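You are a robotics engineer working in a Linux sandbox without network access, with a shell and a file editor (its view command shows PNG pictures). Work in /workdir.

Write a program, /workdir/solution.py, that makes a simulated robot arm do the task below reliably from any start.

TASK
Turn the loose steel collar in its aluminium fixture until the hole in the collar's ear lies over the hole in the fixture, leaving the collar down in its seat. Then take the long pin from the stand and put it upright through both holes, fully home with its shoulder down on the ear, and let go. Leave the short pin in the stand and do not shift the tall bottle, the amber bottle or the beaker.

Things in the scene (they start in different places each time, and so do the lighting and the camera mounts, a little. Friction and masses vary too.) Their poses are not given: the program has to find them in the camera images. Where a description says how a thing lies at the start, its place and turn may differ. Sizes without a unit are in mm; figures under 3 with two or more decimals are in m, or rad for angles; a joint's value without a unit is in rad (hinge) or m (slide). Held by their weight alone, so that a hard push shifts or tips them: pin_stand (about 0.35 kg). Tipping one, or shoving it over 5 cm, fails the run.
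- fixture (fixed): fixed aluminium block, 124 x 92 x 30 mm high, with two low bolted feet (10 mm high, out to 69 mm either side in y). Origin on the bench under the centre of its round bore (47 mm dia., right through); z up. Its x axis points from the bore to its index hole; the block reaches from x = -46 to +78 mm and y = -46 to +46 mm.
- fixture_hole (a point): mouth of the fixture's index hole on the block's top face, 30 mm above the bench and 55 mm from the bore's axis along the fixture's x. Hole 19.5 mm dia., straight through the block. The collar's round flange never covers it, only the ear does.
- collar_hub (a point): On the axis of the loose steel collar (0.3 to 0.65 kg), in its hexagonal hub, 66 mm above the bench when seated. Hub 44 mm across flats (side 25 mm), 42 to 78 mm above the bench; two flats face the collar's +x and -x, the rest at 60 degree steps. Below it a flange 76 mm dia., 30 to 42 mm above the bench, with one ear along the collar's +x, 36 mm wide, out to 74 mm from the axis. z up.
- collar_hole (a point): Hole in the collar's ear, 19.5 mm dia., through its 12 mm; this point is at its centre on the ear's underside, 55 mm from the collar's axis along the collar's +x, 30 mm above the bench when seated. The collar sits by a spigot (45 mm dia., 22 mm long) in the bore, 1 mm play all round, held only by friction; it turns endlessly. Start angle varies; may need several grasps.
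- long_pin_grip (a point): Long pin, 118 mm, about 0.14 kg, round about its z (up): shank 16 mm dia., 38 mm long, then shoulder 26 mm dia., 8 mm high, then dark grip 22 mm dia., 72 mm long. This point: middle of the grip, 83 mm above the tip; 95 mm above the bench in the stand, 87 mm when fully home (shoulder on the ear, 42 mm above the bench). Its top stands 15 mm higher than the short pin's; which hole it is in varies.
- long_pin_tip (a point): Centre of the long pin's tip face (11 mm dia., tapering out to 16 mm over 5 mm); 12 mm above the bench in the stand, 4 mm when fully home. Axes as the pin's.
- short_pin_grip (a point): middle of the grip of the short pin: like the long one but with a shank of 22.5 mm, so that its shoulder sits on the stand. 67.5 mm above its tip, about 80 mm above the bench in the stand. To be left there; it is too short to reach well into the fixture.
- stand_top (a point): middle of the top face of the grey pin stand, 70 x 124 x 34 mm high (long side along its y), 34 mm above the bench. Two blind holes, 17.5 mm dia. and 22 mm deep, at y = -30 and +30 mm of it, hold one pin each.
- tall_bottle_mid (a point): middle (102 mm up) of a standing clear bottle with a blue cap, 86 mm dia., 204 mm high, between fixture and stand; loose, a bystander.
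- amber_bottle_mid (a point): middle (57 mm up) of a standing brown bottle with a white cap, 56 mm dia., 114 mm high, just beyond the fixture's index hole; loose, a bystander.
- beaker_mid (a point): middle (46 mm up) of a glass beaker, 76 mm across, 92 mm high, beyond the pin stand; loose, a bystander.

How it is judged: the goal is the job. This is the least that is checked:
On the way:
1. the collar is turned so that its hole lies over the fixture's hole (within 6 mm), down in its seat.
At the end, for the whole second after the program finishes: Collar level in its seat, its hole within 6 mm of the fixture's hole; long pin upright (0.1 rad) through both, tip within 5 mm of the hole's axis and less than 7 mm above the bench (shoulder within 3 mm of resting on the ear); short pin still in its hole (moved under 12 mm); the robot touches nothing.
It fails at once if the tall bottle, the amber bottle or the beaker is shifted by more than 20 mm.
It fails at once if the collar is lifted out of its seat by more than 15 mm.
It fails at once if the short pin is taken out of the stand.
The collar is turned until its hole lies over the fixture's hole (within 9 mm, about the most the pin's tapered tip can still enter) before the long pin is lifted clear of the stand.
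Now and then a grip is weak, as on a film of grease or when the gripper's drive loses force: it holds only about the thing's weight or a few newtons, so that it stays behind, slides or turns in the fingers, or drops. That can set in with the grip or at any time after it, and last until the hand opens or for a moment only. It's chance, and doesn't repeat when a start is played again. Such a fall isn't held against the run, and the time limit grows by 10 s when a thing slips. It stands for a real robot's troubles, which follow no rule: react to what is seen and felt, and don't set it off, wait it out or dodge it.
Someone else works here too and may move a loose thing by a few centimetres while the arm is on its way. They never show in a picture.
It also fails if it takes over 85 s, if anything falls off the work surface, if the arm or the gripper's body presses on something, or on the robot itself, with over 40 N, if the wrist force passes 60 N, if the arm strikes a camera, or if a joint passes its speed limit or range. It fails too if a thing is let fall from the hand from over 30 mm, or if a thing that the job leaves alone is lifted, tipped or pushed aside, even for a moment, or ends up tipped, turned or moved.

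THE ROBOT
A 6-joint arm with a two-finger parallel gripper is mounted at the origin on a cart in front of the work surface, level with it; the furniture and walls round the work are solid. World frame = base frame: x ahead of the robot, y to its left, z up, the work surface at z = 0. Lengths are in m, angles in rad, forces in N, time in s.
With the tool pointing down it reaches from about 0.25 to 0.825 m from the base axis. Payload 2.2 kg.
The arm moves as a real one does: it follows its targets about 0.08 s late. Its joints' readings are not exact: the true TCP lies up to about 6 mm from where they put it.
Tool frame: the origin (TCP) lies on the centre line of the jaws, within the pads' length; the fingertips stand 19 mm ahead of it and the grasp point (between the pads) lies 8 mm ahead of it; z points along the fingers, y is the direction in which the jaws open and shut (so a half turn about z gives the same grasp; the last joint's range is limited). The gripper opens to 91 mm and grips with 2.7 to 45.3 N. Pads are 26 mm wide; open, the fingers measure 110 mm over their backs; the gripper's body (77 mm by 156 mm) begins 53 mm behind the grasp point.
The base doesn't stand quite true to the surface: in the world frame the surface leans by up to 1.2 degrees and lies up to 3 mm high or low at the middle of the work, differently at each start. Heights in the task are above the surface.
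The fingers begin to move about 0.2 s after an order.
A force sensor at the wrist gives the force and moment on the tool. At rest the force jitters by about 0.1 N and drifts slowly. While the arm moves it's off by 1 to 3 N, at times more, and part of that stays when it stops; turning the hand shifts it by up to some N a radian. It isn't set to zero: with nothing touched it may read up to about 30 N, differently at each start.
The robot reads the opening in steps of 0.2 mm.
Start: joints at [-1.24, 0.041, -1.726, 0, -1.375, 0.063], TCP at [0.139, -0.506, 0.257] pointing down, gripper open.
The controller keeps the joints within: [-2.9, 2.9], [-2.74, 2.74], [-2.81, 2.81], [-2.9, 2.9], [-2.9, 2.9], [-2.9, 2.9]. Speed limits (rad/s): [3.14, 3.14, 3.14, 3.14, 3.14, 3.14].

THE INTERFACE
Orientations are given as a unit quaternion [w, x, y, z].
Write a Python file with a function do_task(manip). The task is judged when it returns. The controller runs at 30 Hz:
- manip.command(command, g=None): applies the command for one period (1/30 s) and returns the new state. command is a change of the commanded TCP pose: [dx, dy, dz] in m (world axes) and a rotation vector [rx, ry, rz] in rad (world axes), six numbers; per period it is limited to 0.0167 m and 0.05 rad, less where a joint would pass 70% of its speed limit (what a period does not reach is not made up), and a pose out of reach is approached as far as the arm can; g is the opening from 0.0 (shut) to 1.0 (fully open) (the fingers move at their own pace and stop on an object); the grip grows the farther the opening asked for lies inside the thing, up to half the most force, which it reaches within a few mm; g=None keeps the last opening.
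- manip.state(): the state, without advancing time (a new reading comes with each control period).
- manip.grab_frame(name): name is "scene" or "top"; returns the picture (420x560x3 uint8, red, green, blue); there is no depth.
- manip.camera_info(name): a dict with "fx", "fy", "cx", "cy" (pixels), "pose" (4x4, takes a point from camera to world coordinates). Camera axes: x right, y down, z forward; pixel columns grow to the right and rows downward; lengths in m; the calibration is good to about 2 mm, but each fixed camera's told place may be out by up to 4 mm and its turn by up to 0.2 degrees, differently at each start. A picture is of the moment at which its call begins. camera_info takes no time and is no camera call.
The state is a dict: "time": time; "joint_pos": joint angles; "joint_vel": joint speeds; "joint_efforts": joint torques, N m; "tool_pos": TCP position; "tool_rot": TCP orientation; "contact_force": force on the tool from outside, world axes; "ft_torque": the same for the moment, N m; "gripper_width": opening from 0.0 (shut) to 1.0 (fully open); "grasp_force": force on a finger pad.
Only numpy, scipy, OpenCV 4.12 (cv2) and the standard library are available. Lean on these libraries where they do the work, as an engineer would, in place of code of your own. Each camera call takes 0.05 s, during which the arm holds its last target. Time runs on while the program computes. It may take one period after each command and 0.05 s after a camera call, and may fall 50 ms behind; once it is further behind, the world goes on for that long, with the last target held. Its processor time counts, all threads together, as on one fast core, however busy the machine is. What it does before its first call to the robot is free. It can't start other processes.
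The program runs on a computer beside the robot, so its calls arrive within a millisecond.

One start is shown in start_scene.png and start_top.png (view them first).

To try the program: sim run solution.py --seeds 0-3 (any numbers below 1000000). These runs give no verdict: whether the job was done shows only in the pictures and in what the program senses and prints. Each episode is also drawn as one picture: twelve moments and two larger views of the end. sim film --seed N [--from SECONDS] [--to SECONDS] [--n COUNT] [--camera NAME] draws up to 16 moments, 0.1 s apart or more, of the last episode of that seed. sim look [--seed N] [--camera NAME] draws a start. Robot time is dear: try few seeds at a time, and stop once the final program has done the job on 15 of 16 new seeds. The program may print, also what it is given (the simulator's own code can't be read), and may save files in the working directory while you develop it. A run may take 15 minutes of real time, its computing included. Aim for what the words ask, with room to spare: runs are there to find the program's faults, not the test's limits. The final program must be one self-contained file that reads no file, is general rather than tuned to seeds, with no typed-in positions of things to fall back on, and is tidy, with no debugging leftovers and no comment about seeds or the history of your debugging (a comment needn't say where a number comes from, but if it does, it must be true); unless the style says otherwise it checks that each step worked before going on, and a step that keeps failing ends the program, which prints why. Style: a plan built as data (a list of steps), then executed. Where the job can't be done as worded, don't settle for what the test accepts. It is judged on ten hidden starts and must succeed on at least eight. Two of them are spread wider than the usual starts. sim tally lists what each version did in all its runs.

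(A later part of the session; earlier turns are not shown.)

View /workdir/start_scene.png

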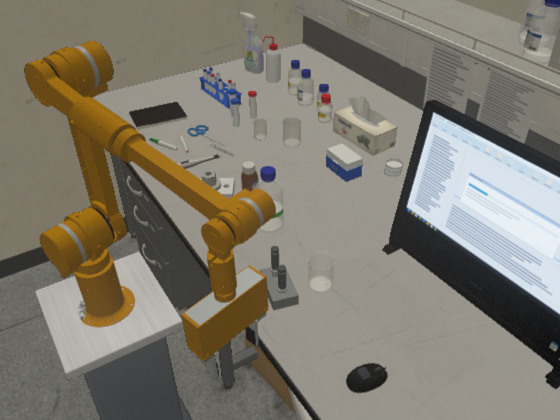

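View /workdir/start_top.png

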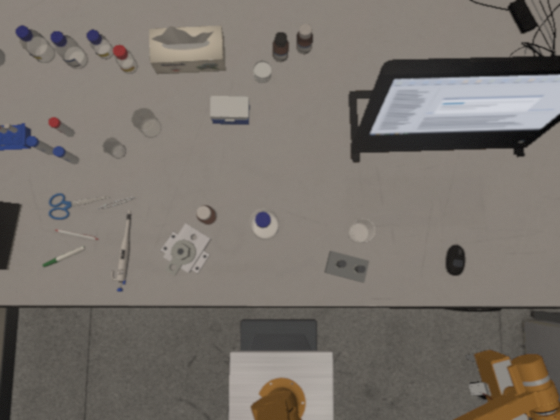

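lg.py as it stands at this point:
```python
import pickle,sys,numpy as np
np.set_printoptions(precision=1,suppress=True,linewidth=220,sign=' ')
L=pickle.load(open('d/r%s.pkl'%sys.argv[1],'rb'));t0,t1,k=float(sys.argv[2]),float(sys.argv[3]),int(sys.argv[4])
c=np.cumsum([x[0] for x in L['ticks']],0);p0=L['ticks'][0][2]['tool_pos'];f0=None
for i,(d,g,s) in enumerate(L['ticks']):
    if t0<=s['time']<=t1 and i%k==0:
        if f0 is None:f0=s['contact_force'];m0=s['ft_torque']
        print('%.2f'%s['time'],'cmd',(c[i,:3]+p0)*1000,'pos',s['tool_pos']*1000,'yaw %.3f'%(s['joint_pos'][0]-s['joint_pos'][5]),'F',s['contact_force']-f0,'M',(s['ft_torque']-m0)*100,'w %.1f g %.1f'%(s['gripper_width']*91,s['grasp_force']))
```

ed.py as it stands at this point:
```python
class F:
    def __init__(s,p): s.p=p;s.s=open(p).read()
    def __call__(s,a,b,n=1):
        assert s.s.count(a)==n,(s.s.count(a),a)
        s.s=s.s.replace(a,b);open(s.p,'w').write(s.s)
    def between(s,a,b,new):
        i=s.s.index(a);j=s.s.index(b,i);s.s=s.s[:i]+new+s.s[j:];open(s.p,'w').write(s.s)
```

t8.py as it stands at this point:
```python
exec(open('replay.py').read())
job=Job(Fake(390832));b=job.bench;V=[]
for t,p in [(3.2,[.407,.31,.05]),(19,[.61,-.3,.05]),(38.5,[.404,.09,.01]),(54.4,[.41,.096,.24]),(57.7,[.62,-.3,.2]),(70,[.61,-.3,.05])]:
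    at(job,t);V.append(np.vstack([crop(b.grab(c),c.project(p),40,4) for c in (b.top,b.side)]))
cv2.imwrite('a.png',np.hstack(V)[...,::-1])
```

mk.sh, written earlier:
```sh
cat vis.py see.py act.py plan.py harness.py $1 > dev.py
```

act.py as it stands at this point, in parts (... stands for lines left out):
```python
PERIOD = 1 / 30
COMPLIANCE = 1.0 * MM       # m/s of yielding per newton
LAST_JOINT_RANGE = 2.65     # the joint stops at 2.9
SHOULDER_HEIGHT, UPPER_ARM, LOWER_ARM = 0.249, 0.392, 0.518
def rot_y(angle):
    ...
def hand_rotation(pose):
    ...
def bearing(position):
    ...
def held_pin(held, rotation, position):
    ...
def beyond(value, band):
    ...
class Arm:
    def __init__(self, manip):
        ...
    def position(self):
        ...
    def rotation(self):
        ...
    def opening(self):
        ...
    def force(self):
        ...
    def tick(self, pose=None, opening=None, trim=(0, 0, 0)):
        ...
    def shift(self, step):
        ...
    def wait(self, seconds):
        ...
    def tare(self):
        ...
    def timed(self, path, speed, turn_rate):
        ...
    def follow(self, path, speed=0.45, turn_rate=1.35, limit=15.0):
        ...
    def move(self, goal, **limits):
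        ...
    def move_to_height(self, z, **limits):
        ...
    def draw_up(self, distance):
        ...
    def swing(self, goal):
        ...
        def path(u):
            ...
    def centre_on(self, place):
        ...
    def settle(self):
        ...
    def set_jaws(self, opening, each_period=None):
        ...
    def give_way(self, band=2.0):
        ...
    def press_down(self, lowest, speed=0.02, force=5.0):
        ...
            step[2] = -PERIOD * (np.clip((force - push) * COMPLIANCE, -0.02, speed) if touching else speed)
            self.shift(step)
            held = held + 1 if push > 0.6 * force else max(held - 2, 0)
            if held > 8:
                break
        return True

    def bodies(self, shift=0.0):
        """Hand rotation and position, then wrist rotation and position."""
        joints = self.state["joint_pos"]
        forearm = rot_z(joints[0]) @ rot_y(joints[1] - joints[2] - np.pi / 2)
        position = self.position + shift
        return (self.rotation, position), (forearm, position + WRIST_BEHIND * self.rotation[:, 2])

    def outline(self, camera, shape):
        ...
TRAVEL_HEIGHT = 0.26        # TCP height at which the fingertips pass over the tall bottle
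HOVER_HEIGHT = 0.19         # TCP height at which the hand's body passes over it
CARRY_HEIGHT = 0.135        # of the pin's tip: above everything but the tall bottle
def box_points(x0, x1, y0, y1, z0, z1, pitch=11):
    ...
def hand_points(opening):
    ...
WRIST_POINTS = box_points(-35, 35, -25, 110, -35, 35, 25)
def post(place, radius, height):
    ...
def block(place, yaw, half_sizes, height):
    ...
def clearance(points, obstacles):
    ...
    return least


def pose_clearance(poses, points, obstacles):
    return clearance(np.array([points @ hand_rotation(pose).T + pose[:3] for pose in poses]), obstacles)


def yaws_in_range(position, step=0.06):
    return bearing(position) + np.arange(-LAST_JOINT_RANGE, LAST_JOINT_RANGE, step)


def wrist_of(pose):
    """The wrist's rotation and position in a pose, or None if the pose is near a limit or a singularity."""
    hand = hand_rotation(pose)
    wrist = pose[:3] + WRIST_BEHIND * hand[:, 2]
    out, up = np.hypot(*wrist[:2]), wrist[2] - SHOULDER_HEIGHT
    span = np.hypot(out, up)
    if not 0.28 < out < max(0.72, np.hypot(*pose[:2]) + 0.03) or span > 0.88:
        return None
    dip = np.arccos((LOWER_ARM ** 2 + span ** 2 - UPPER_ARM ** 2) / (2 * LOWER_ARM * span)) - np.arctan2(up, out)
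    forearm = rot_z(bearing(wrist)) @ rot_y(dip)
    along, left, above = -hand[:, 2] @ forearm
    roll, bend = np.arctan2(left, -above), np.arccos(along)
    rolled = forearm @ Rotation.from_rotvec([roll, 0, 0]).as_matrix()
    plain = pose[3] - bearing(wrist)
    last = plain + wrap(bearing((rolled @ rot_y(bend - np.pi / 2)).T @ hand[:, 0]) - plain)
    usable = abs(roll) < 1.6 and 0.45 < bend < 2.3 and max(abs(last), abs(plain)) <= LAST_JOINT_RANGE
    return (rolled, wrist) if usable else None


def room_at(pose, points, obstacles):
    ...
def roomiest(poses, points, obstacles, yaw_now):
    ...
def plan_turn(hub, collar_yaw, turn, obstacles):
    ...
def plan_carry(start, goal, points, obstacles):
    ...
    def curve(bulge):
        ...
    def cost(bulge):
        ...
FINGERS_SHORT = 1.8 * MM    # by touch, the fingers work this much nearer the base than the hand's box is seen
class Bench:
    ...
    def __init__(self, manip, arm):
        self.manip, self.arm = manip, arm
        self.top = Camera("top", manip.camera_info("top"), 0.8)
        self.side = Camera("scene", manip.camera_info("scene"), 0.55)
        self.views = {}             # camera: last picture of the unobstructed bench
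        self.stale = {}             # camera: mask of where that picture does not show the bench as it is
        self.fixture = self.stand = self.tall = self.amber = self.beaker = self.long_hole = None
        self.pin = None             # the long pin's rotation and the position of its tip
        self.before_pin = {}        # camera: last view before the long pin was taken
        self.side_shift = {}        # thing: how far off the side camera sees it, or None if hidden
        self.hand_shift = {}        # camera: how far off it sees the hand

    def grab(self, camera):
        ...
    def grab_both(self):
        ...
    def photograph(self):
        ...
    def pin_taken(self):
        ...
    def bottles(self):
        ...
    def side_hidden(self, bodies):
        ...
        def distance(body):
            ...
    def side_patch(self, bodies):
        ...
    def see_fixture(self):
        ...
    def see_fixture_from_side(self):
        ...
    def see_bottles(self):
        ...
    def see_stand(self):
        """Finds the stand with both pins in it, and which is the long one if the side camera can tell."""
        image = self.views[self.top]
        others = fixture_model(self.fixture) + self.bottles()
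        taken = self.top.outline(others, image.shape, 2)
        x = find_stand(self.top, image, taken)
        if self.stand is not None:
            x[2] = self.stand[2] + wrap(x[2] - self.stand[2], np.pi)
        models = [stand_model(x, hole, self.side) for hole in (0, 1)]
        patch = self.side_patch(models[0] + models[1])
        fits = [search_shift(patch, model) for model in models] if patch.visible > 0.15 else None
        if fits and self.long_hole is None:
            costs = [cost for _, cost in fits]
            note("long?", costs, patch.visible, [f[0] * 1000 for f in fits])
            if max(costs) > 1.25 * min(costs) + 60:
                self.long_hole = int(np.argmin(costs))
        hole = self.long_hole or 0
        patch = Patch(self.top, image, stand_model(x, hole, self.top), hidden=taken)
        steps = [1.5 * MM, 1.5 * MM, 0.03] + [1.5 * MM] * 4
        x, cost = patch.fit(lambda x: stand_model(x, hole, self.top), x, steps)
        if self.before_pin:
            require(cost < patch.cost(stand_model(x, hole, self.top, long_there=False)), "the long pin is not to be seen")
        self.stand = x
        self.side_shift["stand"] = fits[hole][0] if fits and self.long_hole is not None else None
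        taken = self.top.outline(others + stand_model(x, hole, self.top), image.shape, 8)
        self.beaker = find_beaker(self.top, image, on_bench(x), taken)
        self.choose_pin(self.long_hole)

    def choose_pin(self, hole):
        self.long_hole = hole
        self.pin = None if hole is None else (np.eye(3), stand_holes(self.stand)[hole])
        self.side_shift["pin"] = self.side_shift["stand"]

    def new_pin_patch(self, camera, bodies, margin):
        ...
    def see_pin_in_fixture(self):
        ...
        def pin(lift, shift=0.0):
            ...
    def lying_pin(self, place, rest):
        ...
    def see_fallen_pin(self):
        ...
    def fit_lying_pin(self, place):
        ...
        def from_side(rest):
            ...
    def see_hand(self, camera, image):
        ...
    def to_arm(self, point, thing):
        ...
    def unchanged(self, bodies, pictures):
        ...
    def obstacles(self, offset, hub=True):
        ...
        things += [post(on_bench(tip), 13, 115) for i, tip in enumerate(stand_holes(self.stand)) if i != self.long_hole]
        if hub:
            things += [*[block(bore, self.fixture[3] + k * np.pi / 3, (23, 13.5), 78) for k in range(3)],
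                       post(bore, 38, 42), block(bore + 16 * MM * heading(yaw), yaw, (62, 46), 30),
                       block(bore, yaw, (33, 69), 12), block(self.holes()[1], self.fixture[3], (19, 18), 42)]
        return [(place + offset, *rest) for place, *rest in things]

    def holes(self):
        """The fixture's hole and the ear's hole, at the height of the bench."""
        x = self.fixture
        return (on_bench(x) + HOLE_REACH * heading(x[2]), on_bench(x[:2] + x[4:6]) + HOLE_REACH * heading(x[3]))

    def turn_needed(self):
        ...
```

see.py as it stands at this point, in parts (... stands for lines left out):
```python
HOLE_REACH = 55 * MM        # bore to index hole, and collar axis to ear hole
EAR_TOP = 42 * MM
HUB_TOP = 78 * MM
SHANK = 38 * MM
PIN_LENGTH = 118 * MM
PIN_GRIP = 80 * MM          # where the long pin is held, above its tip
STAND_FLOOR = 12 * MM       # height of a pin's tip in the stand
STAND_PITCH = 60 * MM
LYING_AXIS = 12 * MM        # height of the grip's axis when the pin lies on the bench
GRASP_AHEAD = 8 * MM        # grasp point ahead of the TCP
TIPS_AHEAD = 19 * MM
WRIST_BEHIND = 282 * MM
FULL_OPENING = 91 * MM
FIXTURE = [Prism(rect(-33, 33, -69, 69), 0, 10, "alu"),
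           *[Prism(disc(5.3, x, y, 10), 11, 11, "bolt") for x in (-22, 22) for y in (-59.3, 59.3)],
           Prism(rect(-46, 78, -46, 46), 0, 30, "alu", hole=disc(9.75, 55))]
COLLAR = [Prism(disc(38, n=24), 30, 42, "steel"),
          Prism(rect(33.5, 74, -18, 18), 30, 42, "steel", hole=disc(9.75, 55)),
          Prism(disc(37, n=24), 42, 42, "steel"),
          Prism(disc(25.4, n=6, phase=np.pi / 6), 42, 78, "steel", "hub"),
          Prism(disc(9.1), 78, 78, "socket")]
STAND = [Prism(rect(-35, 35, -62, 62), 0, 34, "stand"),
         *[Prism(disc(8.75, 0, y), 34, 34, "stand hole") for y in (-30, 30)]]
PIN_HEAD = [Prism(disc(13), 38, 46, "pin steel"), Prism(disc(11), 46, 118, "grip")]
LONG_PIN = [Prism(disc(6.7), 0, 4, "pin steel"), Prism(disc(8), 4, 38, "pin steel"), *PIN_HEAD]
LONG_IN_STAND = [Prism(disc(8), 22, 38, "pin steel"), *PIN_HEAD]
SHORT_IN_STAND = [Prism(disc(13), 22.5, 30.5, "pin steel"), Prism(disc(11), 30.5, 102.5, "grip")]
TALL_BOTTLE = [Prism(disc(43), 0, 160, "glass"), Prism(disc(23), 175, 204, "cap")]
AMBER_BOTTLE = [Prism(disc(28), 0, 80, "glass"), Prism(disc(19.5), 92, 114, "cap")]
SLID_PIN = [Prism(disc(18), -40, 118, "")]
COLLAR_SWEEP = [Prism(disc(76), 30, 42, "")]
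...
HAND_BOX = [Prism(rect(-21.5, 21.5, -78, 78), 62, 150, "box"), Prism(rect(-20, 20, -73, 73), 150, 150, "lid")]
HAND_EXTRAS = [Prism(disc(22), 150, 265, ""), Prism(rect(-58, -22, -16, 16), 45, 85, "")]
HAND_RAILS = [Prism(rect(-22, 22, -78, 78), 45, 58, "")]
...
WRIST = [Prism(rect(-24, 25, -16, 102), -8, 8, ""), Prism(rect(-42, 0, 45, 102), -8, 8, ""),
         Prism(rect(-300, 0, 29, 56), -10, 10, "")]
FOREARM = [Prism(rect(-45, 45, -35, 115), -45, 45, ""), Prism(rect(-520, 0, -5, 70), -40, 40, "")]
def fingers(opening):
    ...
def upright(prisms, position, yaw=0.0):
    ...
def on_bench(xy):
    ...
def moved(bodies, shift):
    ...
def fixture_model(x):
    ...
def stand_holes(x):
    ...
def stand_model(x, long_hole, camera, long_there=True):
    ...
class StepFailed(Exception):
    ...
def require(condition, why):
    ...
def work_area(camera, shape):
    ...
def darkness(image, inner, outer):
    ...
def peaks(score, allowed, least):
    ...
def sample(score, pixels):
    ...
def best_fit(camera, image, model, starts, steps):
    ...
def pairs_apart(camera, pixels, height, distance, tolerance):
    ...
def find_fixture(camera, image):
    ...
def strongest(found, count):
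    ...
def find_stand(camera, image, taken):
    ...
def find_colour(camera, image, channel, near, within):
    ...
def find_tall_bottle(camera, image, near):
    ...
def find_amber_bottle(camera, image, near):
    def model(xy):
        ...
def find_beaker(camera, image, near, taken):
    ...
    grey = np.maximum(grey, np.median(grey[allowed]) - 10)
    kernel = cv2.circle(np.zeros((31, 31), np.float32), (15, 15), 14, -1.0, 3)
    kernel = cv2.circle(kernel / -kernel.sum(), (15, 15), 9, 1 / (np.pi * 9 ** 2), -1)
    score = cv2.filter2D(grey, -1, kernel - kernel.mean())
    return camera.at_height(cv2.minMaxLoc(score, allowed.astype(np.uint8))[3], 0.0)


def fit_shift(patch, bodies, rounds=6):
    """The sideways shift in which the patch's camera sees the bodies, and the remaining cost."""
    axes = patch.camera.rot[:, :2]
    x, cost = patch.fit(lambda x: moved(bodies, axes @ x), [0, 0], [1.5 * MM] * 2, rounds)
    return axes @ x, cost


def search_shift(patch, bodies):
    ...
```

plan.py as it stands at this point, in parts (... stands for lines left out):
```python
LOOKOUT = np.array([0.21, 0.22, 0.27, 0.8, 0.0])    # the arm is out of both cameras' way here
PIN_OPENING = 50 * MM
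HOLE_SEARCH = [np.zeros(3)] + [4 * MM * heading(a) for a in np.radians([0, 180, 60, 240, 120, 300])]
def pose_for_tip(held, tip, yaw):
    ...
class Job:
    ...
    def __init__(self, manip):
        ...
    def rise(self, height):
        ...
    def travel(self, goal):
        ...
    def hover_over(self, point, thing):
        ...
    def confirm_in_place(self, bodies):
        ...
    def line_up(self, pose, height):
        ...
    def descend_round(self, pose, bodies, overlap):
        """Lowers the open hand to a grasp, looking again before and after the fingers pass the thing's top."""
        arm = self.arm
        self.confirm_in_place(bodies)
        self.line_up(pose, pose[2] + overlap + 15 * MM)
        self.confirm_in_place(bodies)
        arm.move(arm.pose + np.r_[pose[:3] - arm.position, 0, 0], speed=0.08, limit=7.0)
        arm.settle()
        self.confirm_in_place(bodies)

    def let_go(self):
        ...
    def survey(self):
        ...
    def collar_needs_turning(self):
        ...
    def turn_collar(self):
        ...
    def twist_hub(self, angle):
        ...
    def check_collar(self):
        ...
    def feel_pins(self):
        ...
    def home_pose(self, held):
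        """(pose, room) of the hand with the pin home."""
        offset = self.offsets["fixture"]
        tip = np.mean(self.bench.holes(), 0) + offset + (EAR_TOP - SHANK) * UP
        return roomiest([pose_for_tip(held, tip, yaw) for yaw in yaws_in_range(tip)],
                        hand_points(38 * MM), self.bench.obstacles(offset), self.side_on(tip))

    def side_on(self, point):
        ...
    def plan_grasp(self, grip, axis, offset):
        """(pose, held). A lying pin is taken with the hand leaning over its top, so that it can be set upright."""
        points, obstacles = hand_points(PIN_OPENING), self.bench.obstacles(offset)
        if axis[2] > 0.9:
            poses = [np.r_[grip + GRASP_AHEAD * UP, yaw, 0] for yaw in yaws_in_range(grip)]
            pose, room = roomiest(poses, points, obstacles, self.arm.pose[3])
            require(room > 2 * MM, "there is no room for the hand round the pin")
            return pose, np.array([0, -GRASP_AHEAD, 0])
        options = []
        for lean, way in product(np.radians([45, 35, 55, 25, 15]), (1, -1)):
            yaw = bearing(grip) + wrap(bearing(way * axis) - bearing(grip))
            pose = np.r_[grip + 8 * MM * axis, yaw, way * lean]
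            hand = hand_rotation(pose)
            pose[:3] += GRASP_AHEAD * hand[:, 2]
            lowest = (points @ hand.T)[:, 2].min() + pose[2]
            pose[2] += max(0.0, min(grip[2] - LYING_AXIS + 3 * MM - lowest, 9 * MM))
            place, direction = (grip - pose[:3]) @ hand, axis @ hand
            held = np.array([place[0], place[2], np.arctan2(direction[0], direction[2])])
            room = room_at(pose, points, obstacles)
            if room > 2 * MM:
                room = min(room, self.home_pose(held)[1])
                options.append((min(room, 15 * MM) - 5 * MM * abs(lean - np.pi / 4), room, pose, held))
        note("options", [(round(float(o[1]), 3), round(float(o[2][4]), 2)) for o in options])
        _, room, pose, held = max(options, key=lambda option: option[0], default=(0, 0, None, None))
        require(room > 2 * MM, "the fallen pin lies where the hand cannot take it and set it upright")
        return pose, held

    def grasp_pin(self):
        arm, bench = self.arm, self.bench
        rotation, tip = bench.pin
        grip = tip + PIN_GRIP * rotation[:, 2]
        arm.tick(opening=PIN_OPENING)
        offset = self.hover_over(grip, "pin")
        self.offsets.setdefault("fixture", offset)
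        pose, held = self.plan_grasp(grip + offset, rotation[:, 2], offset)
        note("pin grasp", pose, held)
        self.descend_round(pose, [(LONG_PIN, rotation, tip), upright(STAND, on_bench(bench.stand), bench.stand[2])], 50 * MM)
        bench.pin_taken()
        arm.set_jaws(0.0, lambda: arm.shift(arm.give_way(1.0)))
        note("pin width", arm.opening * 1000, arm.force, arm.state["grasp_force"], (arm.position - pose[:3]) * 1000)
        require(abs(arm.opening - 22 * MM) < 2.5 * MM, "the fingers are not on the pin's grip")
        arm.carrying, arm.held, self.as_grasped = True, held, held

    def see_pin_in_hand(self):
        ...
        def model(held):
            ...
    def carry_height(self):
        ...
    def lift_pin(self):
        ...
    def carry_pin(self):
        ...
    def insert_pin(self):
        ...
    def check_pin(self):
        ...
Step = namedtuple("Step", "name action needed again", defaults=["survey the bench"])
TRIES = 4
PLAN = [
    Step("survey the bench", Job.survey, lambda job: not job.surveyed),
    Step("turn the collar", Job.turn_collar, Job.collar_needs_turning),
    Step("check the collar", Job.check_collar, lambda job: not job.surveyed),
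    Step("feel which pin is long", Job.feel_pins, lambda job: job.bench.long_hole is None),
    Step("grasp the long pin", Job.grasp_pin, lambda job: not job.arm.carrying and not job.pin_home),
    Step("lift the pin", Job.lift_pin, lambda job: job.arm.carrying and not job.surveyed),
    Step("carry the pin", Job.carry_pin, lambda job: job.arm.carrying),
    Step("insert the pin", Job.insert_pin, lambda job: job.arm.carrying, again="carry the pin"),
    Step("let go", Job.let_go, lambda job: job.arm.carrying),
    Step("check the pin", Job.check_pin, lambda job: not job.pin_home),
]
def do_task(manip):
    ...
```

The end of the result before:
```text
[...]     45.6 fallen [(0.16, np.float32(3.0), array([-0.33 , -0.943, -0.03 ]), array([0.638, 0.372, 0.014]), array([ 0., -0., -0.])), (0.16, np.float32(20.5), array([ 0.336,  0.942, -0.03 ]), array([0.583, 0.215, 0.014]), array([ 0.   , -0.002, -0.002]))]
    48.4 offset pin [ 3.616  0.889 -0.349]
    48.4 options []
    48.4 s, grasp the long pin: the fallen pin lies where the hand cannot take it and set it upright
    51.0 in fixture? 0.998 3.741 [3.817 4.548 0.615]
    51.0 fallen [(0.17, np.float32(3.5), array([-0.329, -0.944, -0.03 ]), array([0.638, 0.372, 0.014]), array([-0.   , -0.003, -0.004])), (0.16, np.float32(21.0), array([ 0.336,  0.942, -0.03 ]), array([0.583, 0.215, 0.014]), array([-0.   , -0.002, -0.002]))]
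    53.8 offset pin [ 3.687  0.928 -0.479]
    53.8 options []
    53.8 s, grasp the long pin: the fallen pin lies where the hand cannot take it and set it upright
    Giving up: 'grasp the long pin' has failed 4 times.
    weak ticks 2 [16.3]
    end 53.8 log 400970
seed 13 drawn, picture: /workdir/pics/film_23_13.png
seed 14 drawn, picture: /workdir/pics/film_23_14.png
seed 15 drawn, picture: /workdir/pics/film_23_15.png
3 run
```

```bash
cd /workdir; python3 lg.py 444249 40.6 42.6 3; sim film --seed 13 --from 40 --to 42.4 --n 4
```

View /workdir/pics/film_23_15.png

```text
40.67 cmd [664.9 -50.2  83.1] pos [664.7 -50.8  83.4] yaw 1.851 F [ 0.  0.  0.] M [ 0.  0.  0.] w 49.9 g 0.0
40.88 cmd [664.9 -50.2  82.9] pos [664.8 -50.7  83.4] yaw 1.851 F [ 0.   0.2 -0.2] M [ 0.1  0.1 -0.1] w 49.9 g 0.0
40.98 cmd [664.9 -50.1  81. ] pos [664.8 -50.7  83.4] yaw 1.851 F [ 0.3  0.4 -0.4] M [ 0.5  1.2  1.5] w 49.9 g 0.0
41.08 cmd [664.9 -50.1  77. ] pos [665.7 -50.9  82.3] yaw 1.854 F [ 0.4  0.2 -0.1] M [ 1.9  0.3 -0.1] w 49.9 g 0.0
41.17 cmd [664.9 -50.1  71.4] pos [665.7 -50.9  77.8] yaw 1.857 F [ 0.   0.1 -0.4] M [ 0.9 -0.1 -0.5] w 49.9 g 0.0
41.27 cmd [664.9 -50.   64.6] pos [665.2 -50.7  70.9] yaw 1.862 F [-0.4 -0.1 -0.3] M [ 0.7  0.7  0.1] w 49.9 g 0.0
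41.38 cmd [664.9 -49.9  57. ] pos [665.  -50.6  63.4] yaw 1.868 F [ 0.3 -0.3 -0.5] M [ 0.9  0.8  0.1] w 49.9 g 0.0
41.48 cmd [664.9 -49.9  49.1] pos [664.9 -50.6  55.5] yaw 1.874 F [-0.4  0.8 -0.4] M [ 0.8 -0.1 -0.4] w 49.9 g 0.0
41.58 cmd [664.9 -49.8  41.3] pos [664.9 -50.5  47.5] yaw 1.880 F [-0.8 -0.2 -0.7] M [-0.4  0.7 -0.2] w 49.9 g 0.0
41.67 cmd [664.9 -49.8  33.9] pos [664.9 -50.5  39.7] yaw 1.886 F [-0.6  0.1 -1.2] M [-0.5 -0.1  0.1] w 49.9 g 0.0
41.77 cmd [665.  -49.7  27.5] pos [664.9 -50.5  32.6] yaw 1.892 F [ 0.   0.8 -0.6] M [-0.8  0.8 -0.3] w 49.9 g 0.0
41.88 cmd [665.  -49.7  22.4] pos [664.9 -50.4  26.5] yaw 1.896 F [ 0.   1.4 -0.3] M [ 0.1 -0.4 -0.3] w 49.9 g 0.0
41.98 cmd [665.  -49.6  19. ] pos [664.9 -50.4  21.8] yaw 1.900 F [ 0.5  0.4 -0.4] M [-0.7 -0.8  1. ] w 49.9 g 0.0
42.08 cmd [665.  -49.6  19. ] pos [664.9 -50.3  21.2] yaw 1.901 F [-1.9 -4.5 14.6] M [ 67.9  54.6  28.2] w 49.9 g 7.4
42.17 cmd [665.  -49.7  22.4] pos [664.9 -50.3  21.2] yaw 1.902 F [-2.  -4.3 14.3] M [ 70.1  56.1  28.6] w 49.9 g 7.3
42.27 cmd [665.  -49.7  27.5] pos [665.  -50.3  21.6] yaw 1.901 F [-1.3 -1.5  1.8] M [-5.6 30.8 19.7] w 49.9 g 1.1
42.38 cmd [664.9 -49.8  33.9] pos [665.2 -50.   24.9] yaw 1.896 F [-0.5 -0.1 -0. ] M [-1.1 -0.6 -0.8] w 49.9 g 0.0
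42.48 cmd [664.9 -49.8  36.6] pos [665.1 -49.8  31.6] yaw 1.892 F [ 1.  -0.  -0.1] M [ 0.7  0.   0. ] w 49.9 g 0.0
42.58 cmd [664.9 -49.8  43.4] pos [664.9 -49.5  37.1] yaw 1.887 F [ 0.4  0.2 -0.5] M [ 0.  -0.6 -0.3] w 49.9 g 0.0
picture: /workdir/pics/part_1_13.png
```

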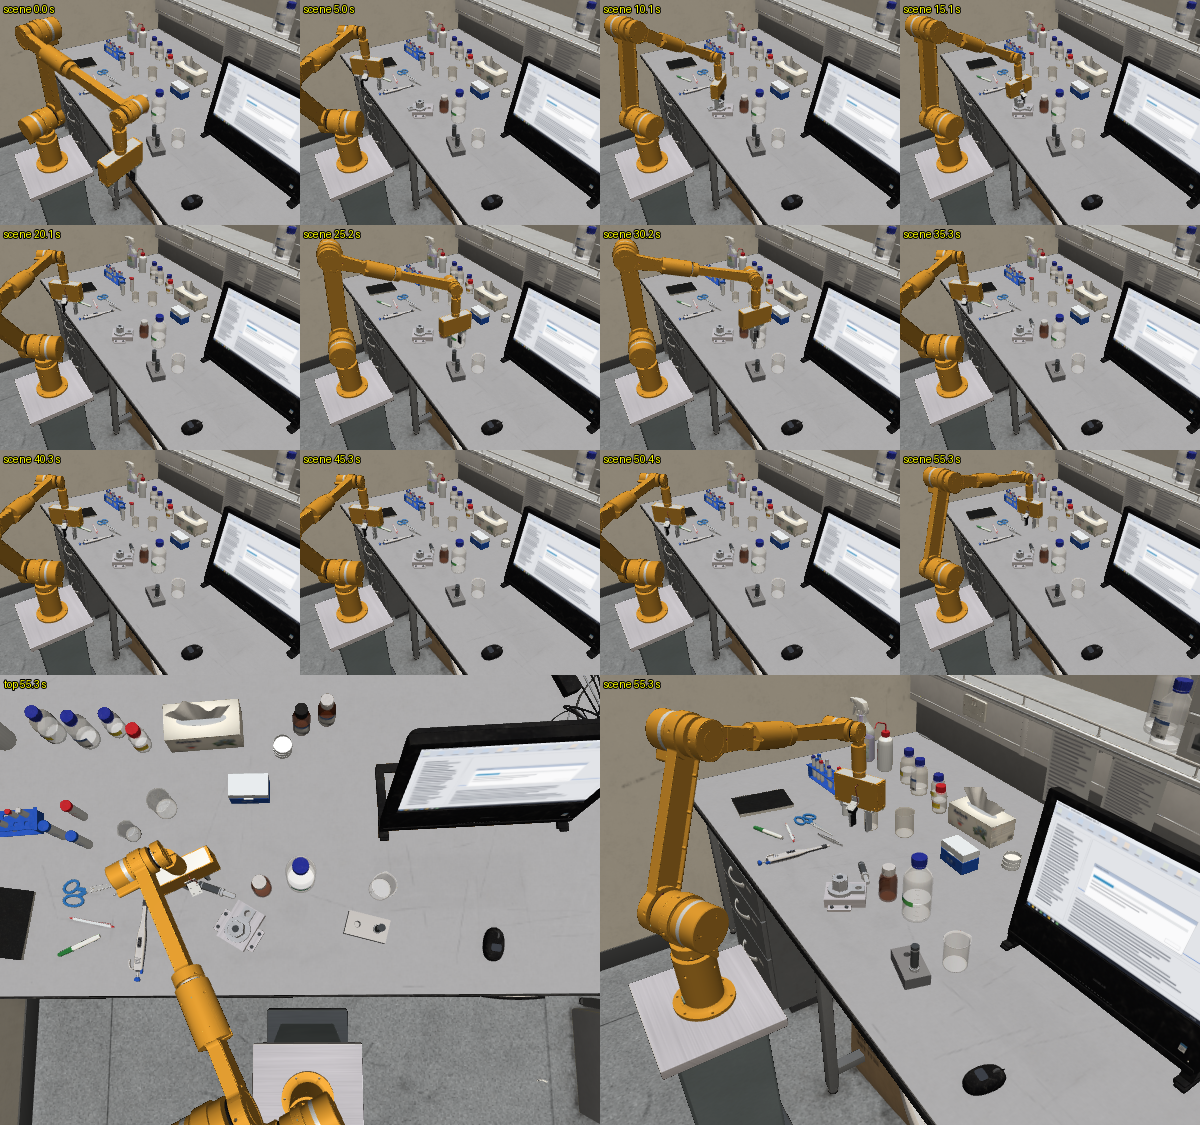

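```bash
cd /workdir; python3 - <<'E'
from ed import F
a=F('act.py');p=F('plan.py');s=F('see.py')
a("    if not 0.28 < out < max(0.72, np.hypot(*pose[:2]) + 0.03) or span > 0.88:","    if out < 0.28 or span > 0.88:")
s("def fit_shift(",'''def find_furniture(camera, image, taken):
    """The large black things near the work, such as the monitor, as (place, yaw, half sizes in mm)."""
    grey = image.mean(2)
    black = (grey < 0.45 * np.median(grey)) & dilate(work_area(camera, image.shape), 20) & ~taken
    black = cv2.morphologyEx(black.astype(np.uint8), cv2.MORPH_OPEN, np.ones((5, 5), np.uint8))
    things = []
    for contour in cv2.findContours(black, cv2.RETR_EXTERNAL, cv2.CHAIN_APPROX_SIMPLE)[0]:
        places = np.array([camera.at_height(pixel, 0.05)[:2] for pixel in contour[:, 0]], np.float32)
        centre, sizes, degrees = cv2.minAreaRect(places)
        if cv2.contourArea(contour) > 150 and np.hypot(*centre) > 0.5:
            things.append((on_bench(centre), np.radians(degrees), np.array(sizes) / 2 / MM))
    return things


def fit_shift(''')
a('''        self.choose_pin(self.long_hole)
''','''        self.furniture = find_furniture(self.top, image, taken)
        self.choose_pin(self.long_hole)
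''')
a("        self.pin = None   ","        self.furniture = []\n        self.pin = None   ")
a('''    def holes(self):''','''    def leaning_obstacles(self, offset):
        """A leaning hand reaches well out to the side, so the furniture counts as well."""
        return self.obstacles(offset) + [block(*thing, 500) for thing in self.furniture]

    def holes(self):''')
a('''    def bodies(self, shift''','''    def ease_off(self):
        for _ in range(20):
            if self.force[2] > 1.0:
                self.shift(0.012 * PERIOD * UP)

    def bodies(self, shift''')
p('''        return roomiest([pose_for_tip(held, tip, yaw) for yaw in yaws_in_range(tip)],
                        hand_points(38 * MM), self.bench.obstacles(offset), self.side_on(tip))''','''        obstacles = self.bench.leaning_obstacles(offset) if abs(held[2]) > 0.2 else self.bench.obstacles(offset)
        return roomiest([pose_for_tip(held, tip, yaw) for yaw in yaws_in_range(tip)],
                        hand_points(38 * MM), obstacles, self.side_on(tip))''')
a("def yaws_in_range(position, step=0.06)","def yaws_in_range(position, step=0.1)")
p("points, obstacles = hand_points(PIN_OPENING), self.bench.obstacles(offset)","points = hand_points(PIN_OPENING)")
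p("roomiest(poses, points, obstacles, self.arm.pose[3])","roomiest(poses, points, self.bench.obstacles(offset), self.arm.pose[3])")
p("room = room_at(pose, points, obstacles)","room = room_at(pose, points, self.bench.leaning_obstacles(offset))")
p('''        arm.move(arm.pose + np.r_[pose[:3] - arm.position, 0, 0], speed=0.08, limit=7.0)
        arm.settle()
''','''        by_feel = 10 * MM if pose[4] else 0.0
        arm.move(arm.pose + np.r_[pose[:3] + by_feel * UP - arm.position, 0, 0], speed=0.08, limit=7.0)
        arm.settle()
        if by_feel and arm.press_down(pose[2] - 2 * MM, force=3.5):
            arm.ease_off()
''')
p('''        """Lowers the open hand to a grasp, looking again before and after the fingers pass the thing's top."""''','''        """Lowers the open hand to a grasp, looking again before and after the fingers pass the thing's top.

        A leaning hand has to go right down to the bench, and does the last of the way by feel."""''')
p("upright(STAND, on_bench(bench.stand), bench.stand[2])], 50 * MM)","upright(STAND, on_bench(bench.stand), bench.stand[2])],\n                           25 * MM if pose[4] else 50 * MM)")
E
cat > t10.py <<'E'
exec(open('replay.py').read())
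def note(*a):
    if a[0]=='options':print(a)
job=Job(Fake(400970));b=job.bench
at(job,20);b.photograph();b.see_fixture();b.see_bottles();b.see_fixture_from_side();b.see_stand();print(b.furniture)
job.offsets['fixture']=np.zeros(3)
def note(*a):pass
for P in ([.61,.29,.012],[.42,0,.012],[.68,-.15,.012],[.42,-.35,.012]):
  r=[];t=time.time()
  for h in np.arange(12)*np.pi/6:
    try: r.append('%d'%np.degrees(job.plan_grasp(np.array(P),heading(h),np.zeros(3))[0][4]))
    except StepFailed: r.append('--')
  print(P,r,(time.time()-t)/12)
E
python3 t10.py;  sh mk.sh hook_drop.py; sim run dev.py --seeds 13,15 | egrep -v "fixture \[|fallen \["
```

```text
[(array([ 0.435, -0.531,  0.   ]), np.float64(1.5166322907545926), array([26.43 , 44.742])), (array([ 0.797, -0.297,  0.   ]), np.float64(0.012155262265177708), array([52.814, 80.545]))]
[0.61, 0.29, 0.012] ['35', '25', '35', '55', '55', '55', '-25', '-14', '-25', '-35', '-25', '55'] 0.12352434794108073
[0.42, 0, 0.012] ['35', '45', '55', '55', '55', '-35', '-14', '-35', '55', '55', '55', '35'] 0.14427298307418823
[0.68, -0.15, 0.012] ['--', '-35', '-14', '-25', '--', '--', '--', '25', '25', '--', '--', '--'] 0.03181570768356323
[0.42, -0.35, 0.012] ['45', '-35', '-35', '-35', '-25', '-14', '55', '55', '-14', '-14', '25', '45'] 0.11545322338740031
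seed 13: ran (80.18 s, 1.75 s of it while the program computed)
  peaks (forces smoothed over 0.04 s; joint_speed as a share of its limit): {'wrist_N': 11.62, 'joint_speed': 0.43}
  printed:
    7.9 grasp [ 0.542 -0.149  0.073  0.217  0.   ] -1.018 -1.018
    12.4 hub width 43.694 [ 0.057  0.456 -0.251] 22.649
    14.1 turned [-0.114 -0.726  0.421] 43.694
    21.5 offset pin [-0.931  0.369 -0.146]
    21.5 pin grasp [0.601 0.27  0.1   0.373 0.   ] [ 0.    -0.008  0.   ]
    25.1 pin width 21.327 [ 0.005 -0.101  0.14 ] 22.65 [0.458 0.646 0.842]
    27.5 held [-2.245 -6.001 31.027] 49.094 302.497 517 22.65
    28.9 s, carry the pin: the pin has left the fingers
    31.8 in fixture? 1.002 7.007 [ 3.775 -4.659  0.222]
    35.3 offset pin [ 1.59  -1.239 -7.955]
    35.3 options [(0.004, 0.61), (0.005, -0.61), (0.003, 0.44), (0.004, -0.44), (0.004, 0.26), (0.004, -0.26)]
    35.3 pin grasp [ 0.671 -0.013  0.018  1.762 -0.611] [ 0.002 -0.019 -0.99 ]
    43.9 pin width 21.327 [ 0.255  0.433 -0.578] 22.233 [0.006 0.432 9.003]
    48.4 held [   2.574  -24.305 -952.578] 133.87 375.672 1180 22.214
    51.6 held [  -4.825  -19.44  -955.923] 338.144 667.432 1756 22.212
    51.6 home [ 0.595 -0.182  0.091 -1.618  0.956] 0.005
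    57.2 inserted [ 0.43   0.565 40.208] [-0.591  0.464 12.128] True
    57.9 s, insert the pin: the pin has not gone home
    61.7 held [  -4.869  -19.426 -956.89 ] 319.83 633.322 1733 22.217
    61.7 home [ 0.595 -0.182  0.091 -1.618  0.957] 0.005
    67.3 inserted [ 0.598  0.93  40.212] [-1.032 -0.171 13.367] True
    69.0 inserted [ 3.372 -0.121 40.491] [-1.725  0.192  7.53 ] True
    72.6 inserted [-5.304  0.557  3.014] [-0.892  0.137 10.833] True
    78.7 in fixture? 0.543 0.112 [-1.725 -1.178 -0.171]
    78.7 lift -0.002 1.0
    Done: the long pin is home through both holes.
    weak ticks 31 [12.3 42.5 42.6 42.8 43.  43.1 72.9]
    end 78.7 log 444249
seed 15: ran (53.8 s, 2.28 s of it while the program computed)
  peaks (forces smoothed over 0.04 s; joint_speed as a share of its limit): {'wrist_N': 7.51, 'joint_speed': 0.55}
  printed:
    6.8 grasp [ 0.486  0.205  0.074 -0.793  0.   ] 2.871 2.871
    11.9 hub width 44.041 [ 0.318 -0.821 -0.403] 22.48
    16.1 turned [ 2.012 -3.273  2.696] 43.868
    23.4 offset pin [ 4.826 -3.341 -4.967]
    23.4 pin grasp [ 0.503 -0.152  0.095 -1.543  0.   ] [ 0.    -0.008  0.   ]
    28.1 pin width 21.5 [0.289 0.067 0.357] 22.503 [-0.705 -0.21  -0.036]
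    30.6 held [-3.372 -8.175 -4.126] 103.422 364.904 553 22.503
    31.7 s, carry the pin: the pin has left the fingers
    34.2 in fixture? 1.001 4.701 [3.75  4.244 0.597]
    37.0 offset pin [ 4.605 -0.124 -2.081]
    37.0 options []
    37.0 s, grasp the long pin: the fallen pin lies where the hand cannot take it and set it upright
    39.4 in fixture? 1.001 5.026 [3.682 4.549 0.598]
    42.1 offset pin [ 4.573 -0.118 -1.874]
    42.1 options []
    42.1 s, grasp the long pin: the fallen pin lies where the hand cannot take it and set it upright
    44.5 in fixture? 1.0 4.9 [3.675 4.501 0.596]
    47.2 offset pin [ 4.558 -0.092 -1.863]
    47.2 options []
    47.2 s, grasp the long pin: the fallen pin lies where the hand cannot take it and set it upright
    49.6 in fixture? 1.0 4.605 [3.707 4.335 0.595]
    52.3 offset pin [ 4.523 -0.157 -1.785]
    52.3 options []
    52.3 s, grasp the long pin: the fallen pin lies where the hand cannot take it and set it upright
    Giving up: 'grasp the long pin' has failed 4 times.
    weak ticks 2 [16.3]
    end 52.3 log 400970
seed 13 drawn, picture: /workdir/pics/film_25_13.png
seed 15 drawn, picture: /workdir/pics/film_25_15.png
2 run
```

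View /workdir/pics/film_25_15.png

```bash
cd /workdir; cat > t8.py <<'E'
exec(open('replay.py').read())
job=Job(Fake(400970));b=job.bench
at(job,20);b.photograph();b.see_fixture();b.see_bottles();b.see_fixture_from_side();b.see_stand();b.pin_taken()
at(job,33.6);b.photograph();b.see_fallen_pin();g=b.pin[1]+b.pin[0][:,2]*.08;print(g,b.tall,b.amber,b.stand,b.beaker)
cv2.imwrite('a.png',np.hstack([crop(b.grab(c),c.project(g),60,5) for c in (b.top,b.side)])[...,::-1])
E
python3 t8.py
```

View /workdir/a.png

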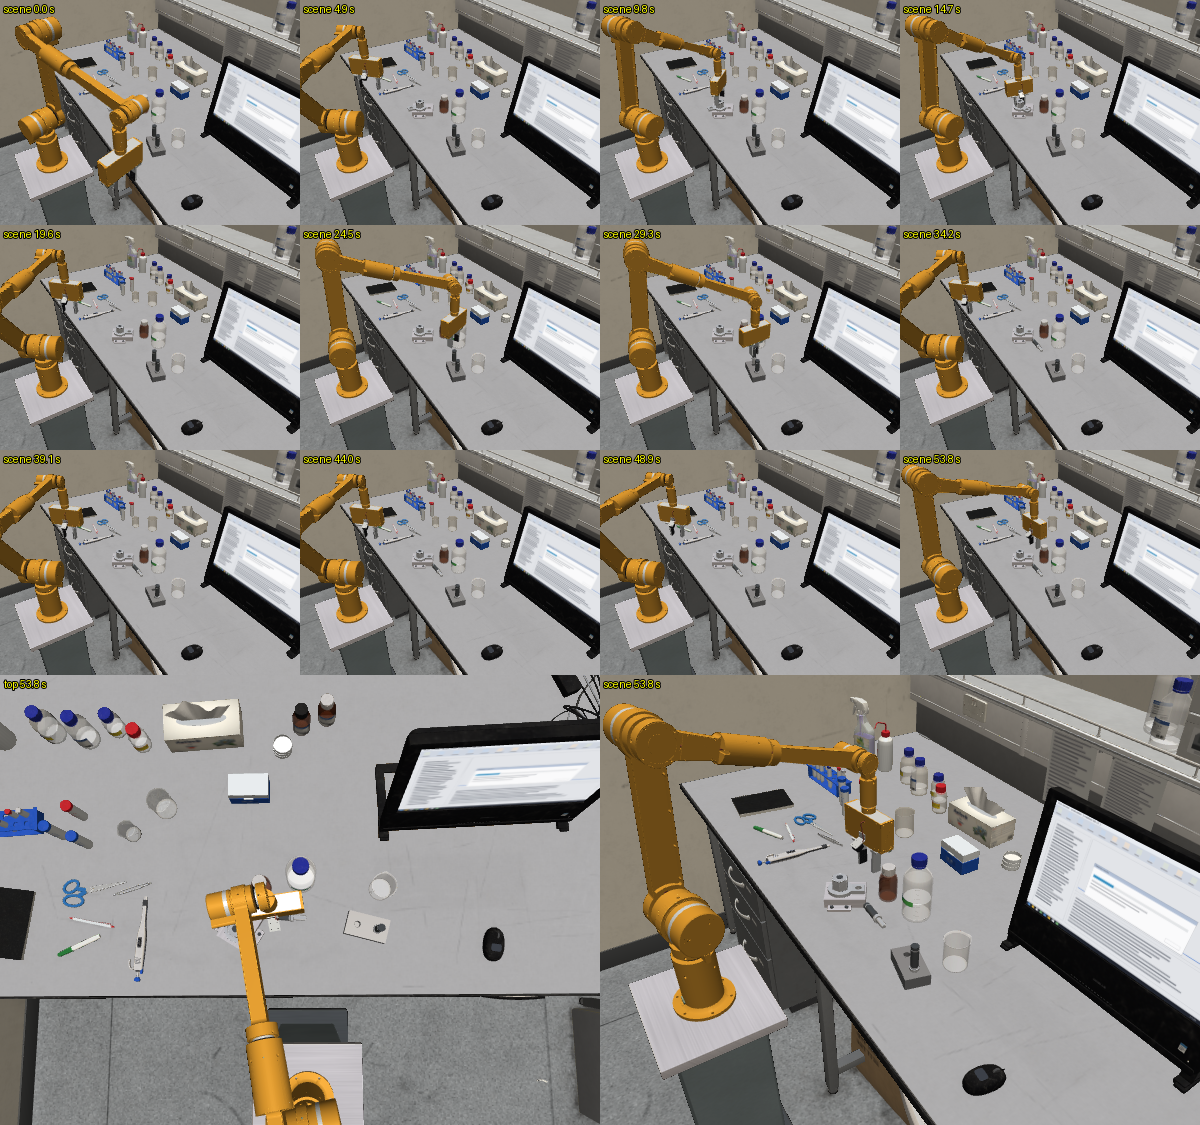

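```text
long? [1017.7413330078125, 567.5570068359375] 1.0 [array([-1.585, -4.493, -6.439]), array([-1.609, -4.472, -6.433])]
fallen [(0.2, np.float32(3.0), array([-0.078, -0.992,  0.099]), array([0.529, 0.166, 0.005]), array([-0.001, -0.003, -0.005])), (0.17, np.float32(20.0), array([ 0.069,  0.997, -0.03 ]), array([0.517, 0.002, 0.014]), array([-0.001, -0.002, -0.004]))]
[0.523 0.082 0.012] [0.639 0.013 0.   ] [0.611 0.132 0.   ] [ 0.491 -0.177 -0.285 -0.     0.001 -0.001 -0.   ] [ 0.604 -0.223  0.   ]
```

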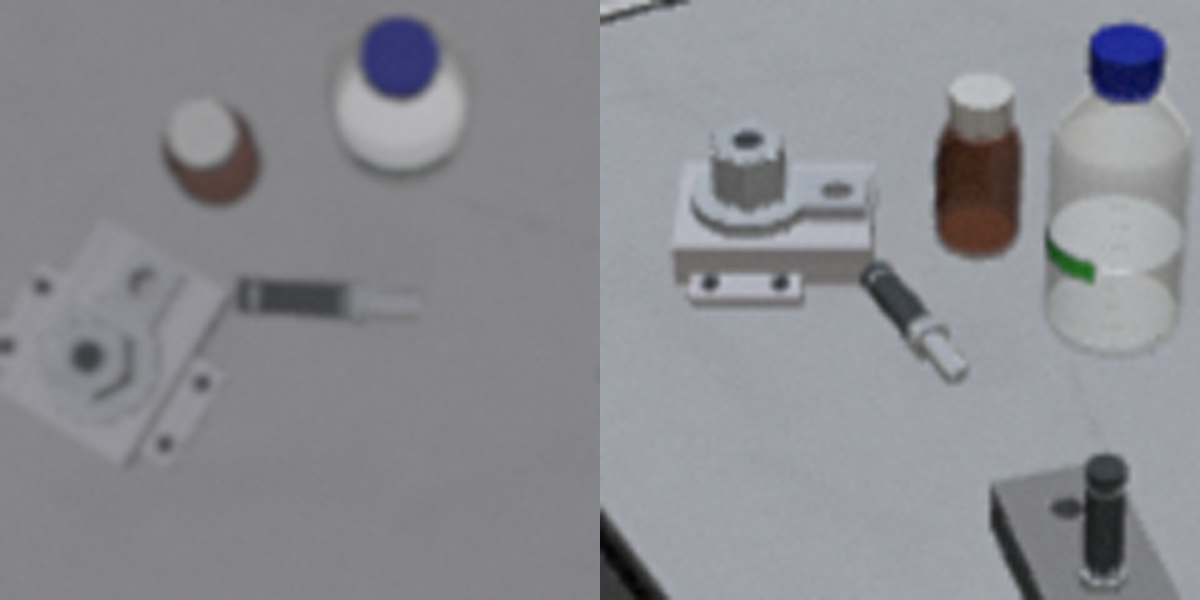

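```bash
cd /workdir; python3 - <<'E'
from ed import F
p=F('plan.py')
p("for lean, way in product(np.radians([45, 35, 55, 25, 15]), (1, -1)):","for along, lean, way in product((8 * MM, -8 * MM, -20 * MM), np.radians([45, 35, 55, 25, 15]), (1, -1)):\n            if along < 0 and any(room > 8 * MM for _, room, _, _ in options):\n                break")
p("grip + 8 * MM * axis","grip + along * axis")
E
sh mk.sh; sim run dev.py --seeds 16-23 | egrep -v "fixture \[|drawn|offset|hub width|lift 0"
```

```text
seed 16: ran (44.15 s, 0.98 s of it while the program computed)
  peaks (forces smoothed over 0.04 s; joint_speed as a share of its limit): {'wrist_N': 7.58, 'joint_speed': 0.42}
  printed:
    8.1 grasp [ 0.651 -0.1    0.079 -0.356  0.   ] -1.402 -1.402
    14.5 turned [0.49  0.959 1.181] 43.694
    22.7 pin grasp [0.65  0.247 0.101 1.513 0.   ] [ 0.    -0.008  0.   ]
    27.3 pin width 21.5 [-0.187  0.16   0.769] 22.572 [-0.64   0.092 -0.179]
    29.8 held [  3.32   -8.232 -14.408] 71.437 343.684 383 22.574
    32.8 held [ 0.214 -8.36  25.752] 339.595 644.9 1180 22.574
    32.8 home [ 0.707 -0.111  0.098 -0.206  0.   ] 0.021
    37.7 inserted [ 0.102  0.614 -1.699] [-3.101  0.117  8.309] True
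    42.7 in fixture? 0.404 0.169 [0.562 1.229 0.057]
    Done: the long pin is home through both holes.
    weak ticks 2 [12.2]
    end 42.7 log 405293
seed 17: ran (41.59 s, 1.02 s of it while the program computed)
  peaks (forces smoothed over 0.04 s; joint_speed as a share of its limit): {'wrist_N': 7.93, 'joint_speed': 0.52}
  printed:
    7.2 grasp [0.598 0.221 0.078 0.352 0.   ] -1.023 -1.023
    12.8 turned [ 0.086 -0.48   1.19 ] 43.868
    20.6 pin grasp [ 0.536 -0.199  0.099  1.495  0.   ] [ 0.    -0.008  0.   ]
    26.0 pin width 21.5 [-0.331 -0.15   0.767] 22.561 [-0.556 -0.372  0.065]
    28.4 held [ 3.815 -9.808 -7.344] 117.46 493.465 560 22.564
    31.4 held [ -0.593  -9.261 -10.834] 70.472 403.035 1080 22.565
    31.4 home [ 0.651  0.212  0.098 -0.136  0.   ] 0.018
    36.2 inserted [0.553 0.362 0.815] [-1.449 -0.626  7.946] True
    40.2 in fixture? 0.497 0.11 [ 0.607 -0.467  0.055]
    40.2 lift -0.002 0.641
    Done: the long pin is home through both holes.
    weak ticks 3 [11.1]
    end 40.2 log 418949
seed 18: ran (42.58 s, 1.02 s of it while the program computed)
  peaks (forces smoothed over 0.04 s; joint_speed as a share of its limit): {'wrist_N': 8.44, 'joint_speed': 0.43}
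  printed:
    7.7 grasp [ 0.602 -0.055  0.077 -1.047  0.   ] 1.078 1.078
    11.3 changed scene 13 2104
    14.4 turned [-0.007 -0.653  1.108] 43.868
    21.1 pin grasp [ 0.436  0.361  0.102 -1.359  0.   ] [ 0.    -0.008  0.   ]
    26.7 pin width 21.5 [-0.09  -0.483 -0.116] 22.511 [-0.078  0.177  0.672]
    29.1 held [-1.503 -9.521  3.717] 58.239 326.829 459 22.511
    31.9 held [-0.747 -8.451 18.961] 67.331 417.617 1202 22.511
    31.9 home [ 0.652 -0.082  0.095 -0.474  0.   ] 0.021
    36.4 inserted [ 0.293 -0.418  1.704] [-2.237 -0.612  9.546] True
    41.1 in fixture? 0.496 0.167 [ 0.013 -0.119 -0.001]
    Done: the long pin is home through both holes.
    weak ticks 1 [26.6]
    end 41.1 log 373714
seed 19: ran (60.48 s, 1.48 s of it while the program computed)
  peaks (forces smoothed over 0.04 s; joint_speed as a share of its limit): {'wrist_N': 11.3, 'joint_speed': 0.43}
  printed:
    7.9 grasp [ 0.549 -0.138  0.072  0.598  0.   ] -2.691 -2.691
    16.6 turned [0.887 0.942 2.305] 43.694
    25.1 pin grasp [ 0.614  0.32   0.103 -1.569  0.   ] [ 0.    -0.008  0.   ]
    30.7 pin width 21.5 [ 0.211 -0.112  0.067] 22.564 [ 0.343 -0.197  0.961]
    32.3 s, lift the pin: the pin has left the fingers
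    35.9 in fixture? 1.001 6.907 [ 4.292 -3.593  0.515]
    38.8 pin grasp [ 0.613  0.321  0.101 -1.568  0.   ] [ 0.    -0.008  0.   ]
    44.4 pin width 21.5 [ 0.903 -0.311  0.115] 22.557 [ 0.088 -0.34   0.406]
    46.9 held [ 0.699 -6.924 91.025] 44.946 239.929 347 22.551
    49.7 held [-0.808 -5.612 26.019] 151.891 426.022 1250 22.551
    49.7 home [ 0.599 -0.167  0.088 -0.52   0.   ] 0.022
    54.2 inserted [ 0.079 -0.549  0.741] [-3.566  1.179 11.786] True
    59.0 in fixture? 0.472 0.171 [ 0.182 -0.192  0.021]
    Done: the long pin is home through both holes.
    weak ticks 48 [12.6 30.9 31.  31.2 31.4 31.5 31.7 31.9 32.  32.2]
    end 59.0 log 391238
seed 20: ran (54.0 s, 1.1 s of it while the program computed)
  peaks (forces smoothed over 0.04 s; joint_speed as a share of its limit): {'wrist_N': 8.98, 'joint_speed': 0.42}
  printed:
    7.8 grasp [ 0.564 -0.12   0.078 -0.44   0.   ] -2.174 -2.174
    15.4 turned [0.106 0.818 1.244] 43.694
    28.1 changed scene 32 1551
    30.5 felt [149.937 133.4  ] 149.0
    32.4 pin grasp [0.573 0.161 0.1   1.424 0.   ] [ 0.    -0.008  0.   ]
    37.0 pin width 21.5 [ 0.604  0.073 -0.033] 22.441 [-0.459  0.186  0.037]
    39.4 held [ 0.252 -6.073 -0.447] 67.965 307.208 409 22.435
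    42.3 held [ -2.831  -6.323 -63.027] 101.93 175.935 1224 22.435
    42.3 home [ 0.622 -0.119  0.094 -0.039  0.063] 0.02
    47.6 inserted [1.927 1.842 2.41 ] [-1.997  0.703 10.11 ] True
    52.5 in fixture? 0.546 0.146 [ 0.092  3.067 -0.095]
    Done: the long pin is home through both holes.
    weak ticks 3 [12.]
    end 52.5 log 416474
seed 21: ran (37.48 s, 1.05 s of it while the program computed)
  peaks (forces smoothed over 0.04 s; joint_speed as a share of its limit): {'wrist_N': 10.09, 'joint_speed': 0.44}
  printed:
    6.9 grasp [0.526 0.187 0.075 0.421 0.   ] 0.639 0.639
    12.2 turned [ 0.047 -0.59   0.48 ] 43.694
    19.4 pin grasp [ 0.561 -0.154  0.102  0.282  0.   ] [ 0.    -0.008  0.   ]
    23.5 pin width 21.5 [ 0.132 -0.084  0.611] 22.585 [-0.563 -0.258 -0.072]
    25.9 held [-0.853 -3.528 49.192] 177.593 467.09 551 22.586
    27.9 held [-0.555 -6.613 17.549] 63.372 369.478 1069 22.586
    27.9 home [ 0.576  0.159  0.091 -0.478  0.   ] 0.021
    32.2 inserted [ 0.145  0.213 -0.966] [-2.67  -0.821 11.533] True
    36.0 in fixture? 0.597 0.069 [1.629 0.55  0.159]
    Done: the long pin is home through both holes.
    weak ticks 1 [23.4]
    end 36.0 log 452280
seed 22: ran (47.52 s, 0.98 s of it while the program computed)
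  peaks (forces smoothed over 0.04 s; joint_speed as a share of its limit): {'wrist_N': 10.24, 'joint_speed': 0.43}
  printed:
    7.9 grasp [ 0.502 -0.202  0.076  0.589  0.   ] -3.028 -3.028
    17.2 turned [0.409 0.063 1.181] 43.868
    25.7 pin grasp [ 0.52   0.304  0.099 -1.222  0.   ] [ 0.    -0.008  0.   ]
    31.0 pin width 21.327 [-0.191 -0.034  0.416] 22.635 [-0.401 -0.044  0.267]
    33.4 held [-2.583 -9.272  1.342] 44.1 262.604 533 22.636
    36.1 held [-0.631 -8.963 25.44 ] 120.452 438.56 1260 22.636
    36.1 home [ 0.559 -0.192  0.094  0.217  0.   ] 0.021
    41.3 inserted [ 0.112 -0.096 -1.05 ] [-2.104  1.236 10.526] True
    46.1 in fixture? 0.47 0.122 [1.22  1.459 0.122]
    Done: the long pin is home through both holes.
    weak ticks 2 [12.7]
    end 46.1 log 442321
seed 23: ran (40.14 s, 1.07 s of it while the program computed)
  peaks (forces smoothed over 0.04 s; joint_speed as a share of its limit): {'wrist_N': 11.84, 'joint_speed': 0.53}
  printed:
    6.8 grasp [ 0.481  0.179  0.076 -0.072  0.   ] -0.919 -0.919
    6.8 changed scene 15 2166
    9.9 changed scene 14 2166
    12.8 turned [-0.291  0.679  1.016] 43.868
    20.7 pin grasp [ 0.604 -0.104  0.105  1.18   0.   ] [ 0.    -0.008  0.   ]
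    25.6 pin width 21.5 [ 0.021 -0.037  0.501] 22.512 [-0.469  0.018 -0.198]
    28.0 held [  2.96   -9.984 -37.001] 72.534 505.424 369 22.513
    30.6 held [ 0.967 -9.387  8.817] 57.257 385.839 1112 22.513
    30.6 home [ 0.529  0.154  0.095 -0.467  0.   ] 0.019
    34.9 inserted [-0.075  0.083 -0.849] [-3.547 -0.229 13.41 ] True
    38.7 in fixture? 0.534 0.143 [ 0.366 -1.653  0.093]
    Done: the long pin is home through both holes.
    weak ticks 1 [25.5]
    end 38.7 log 401663
8 run
```

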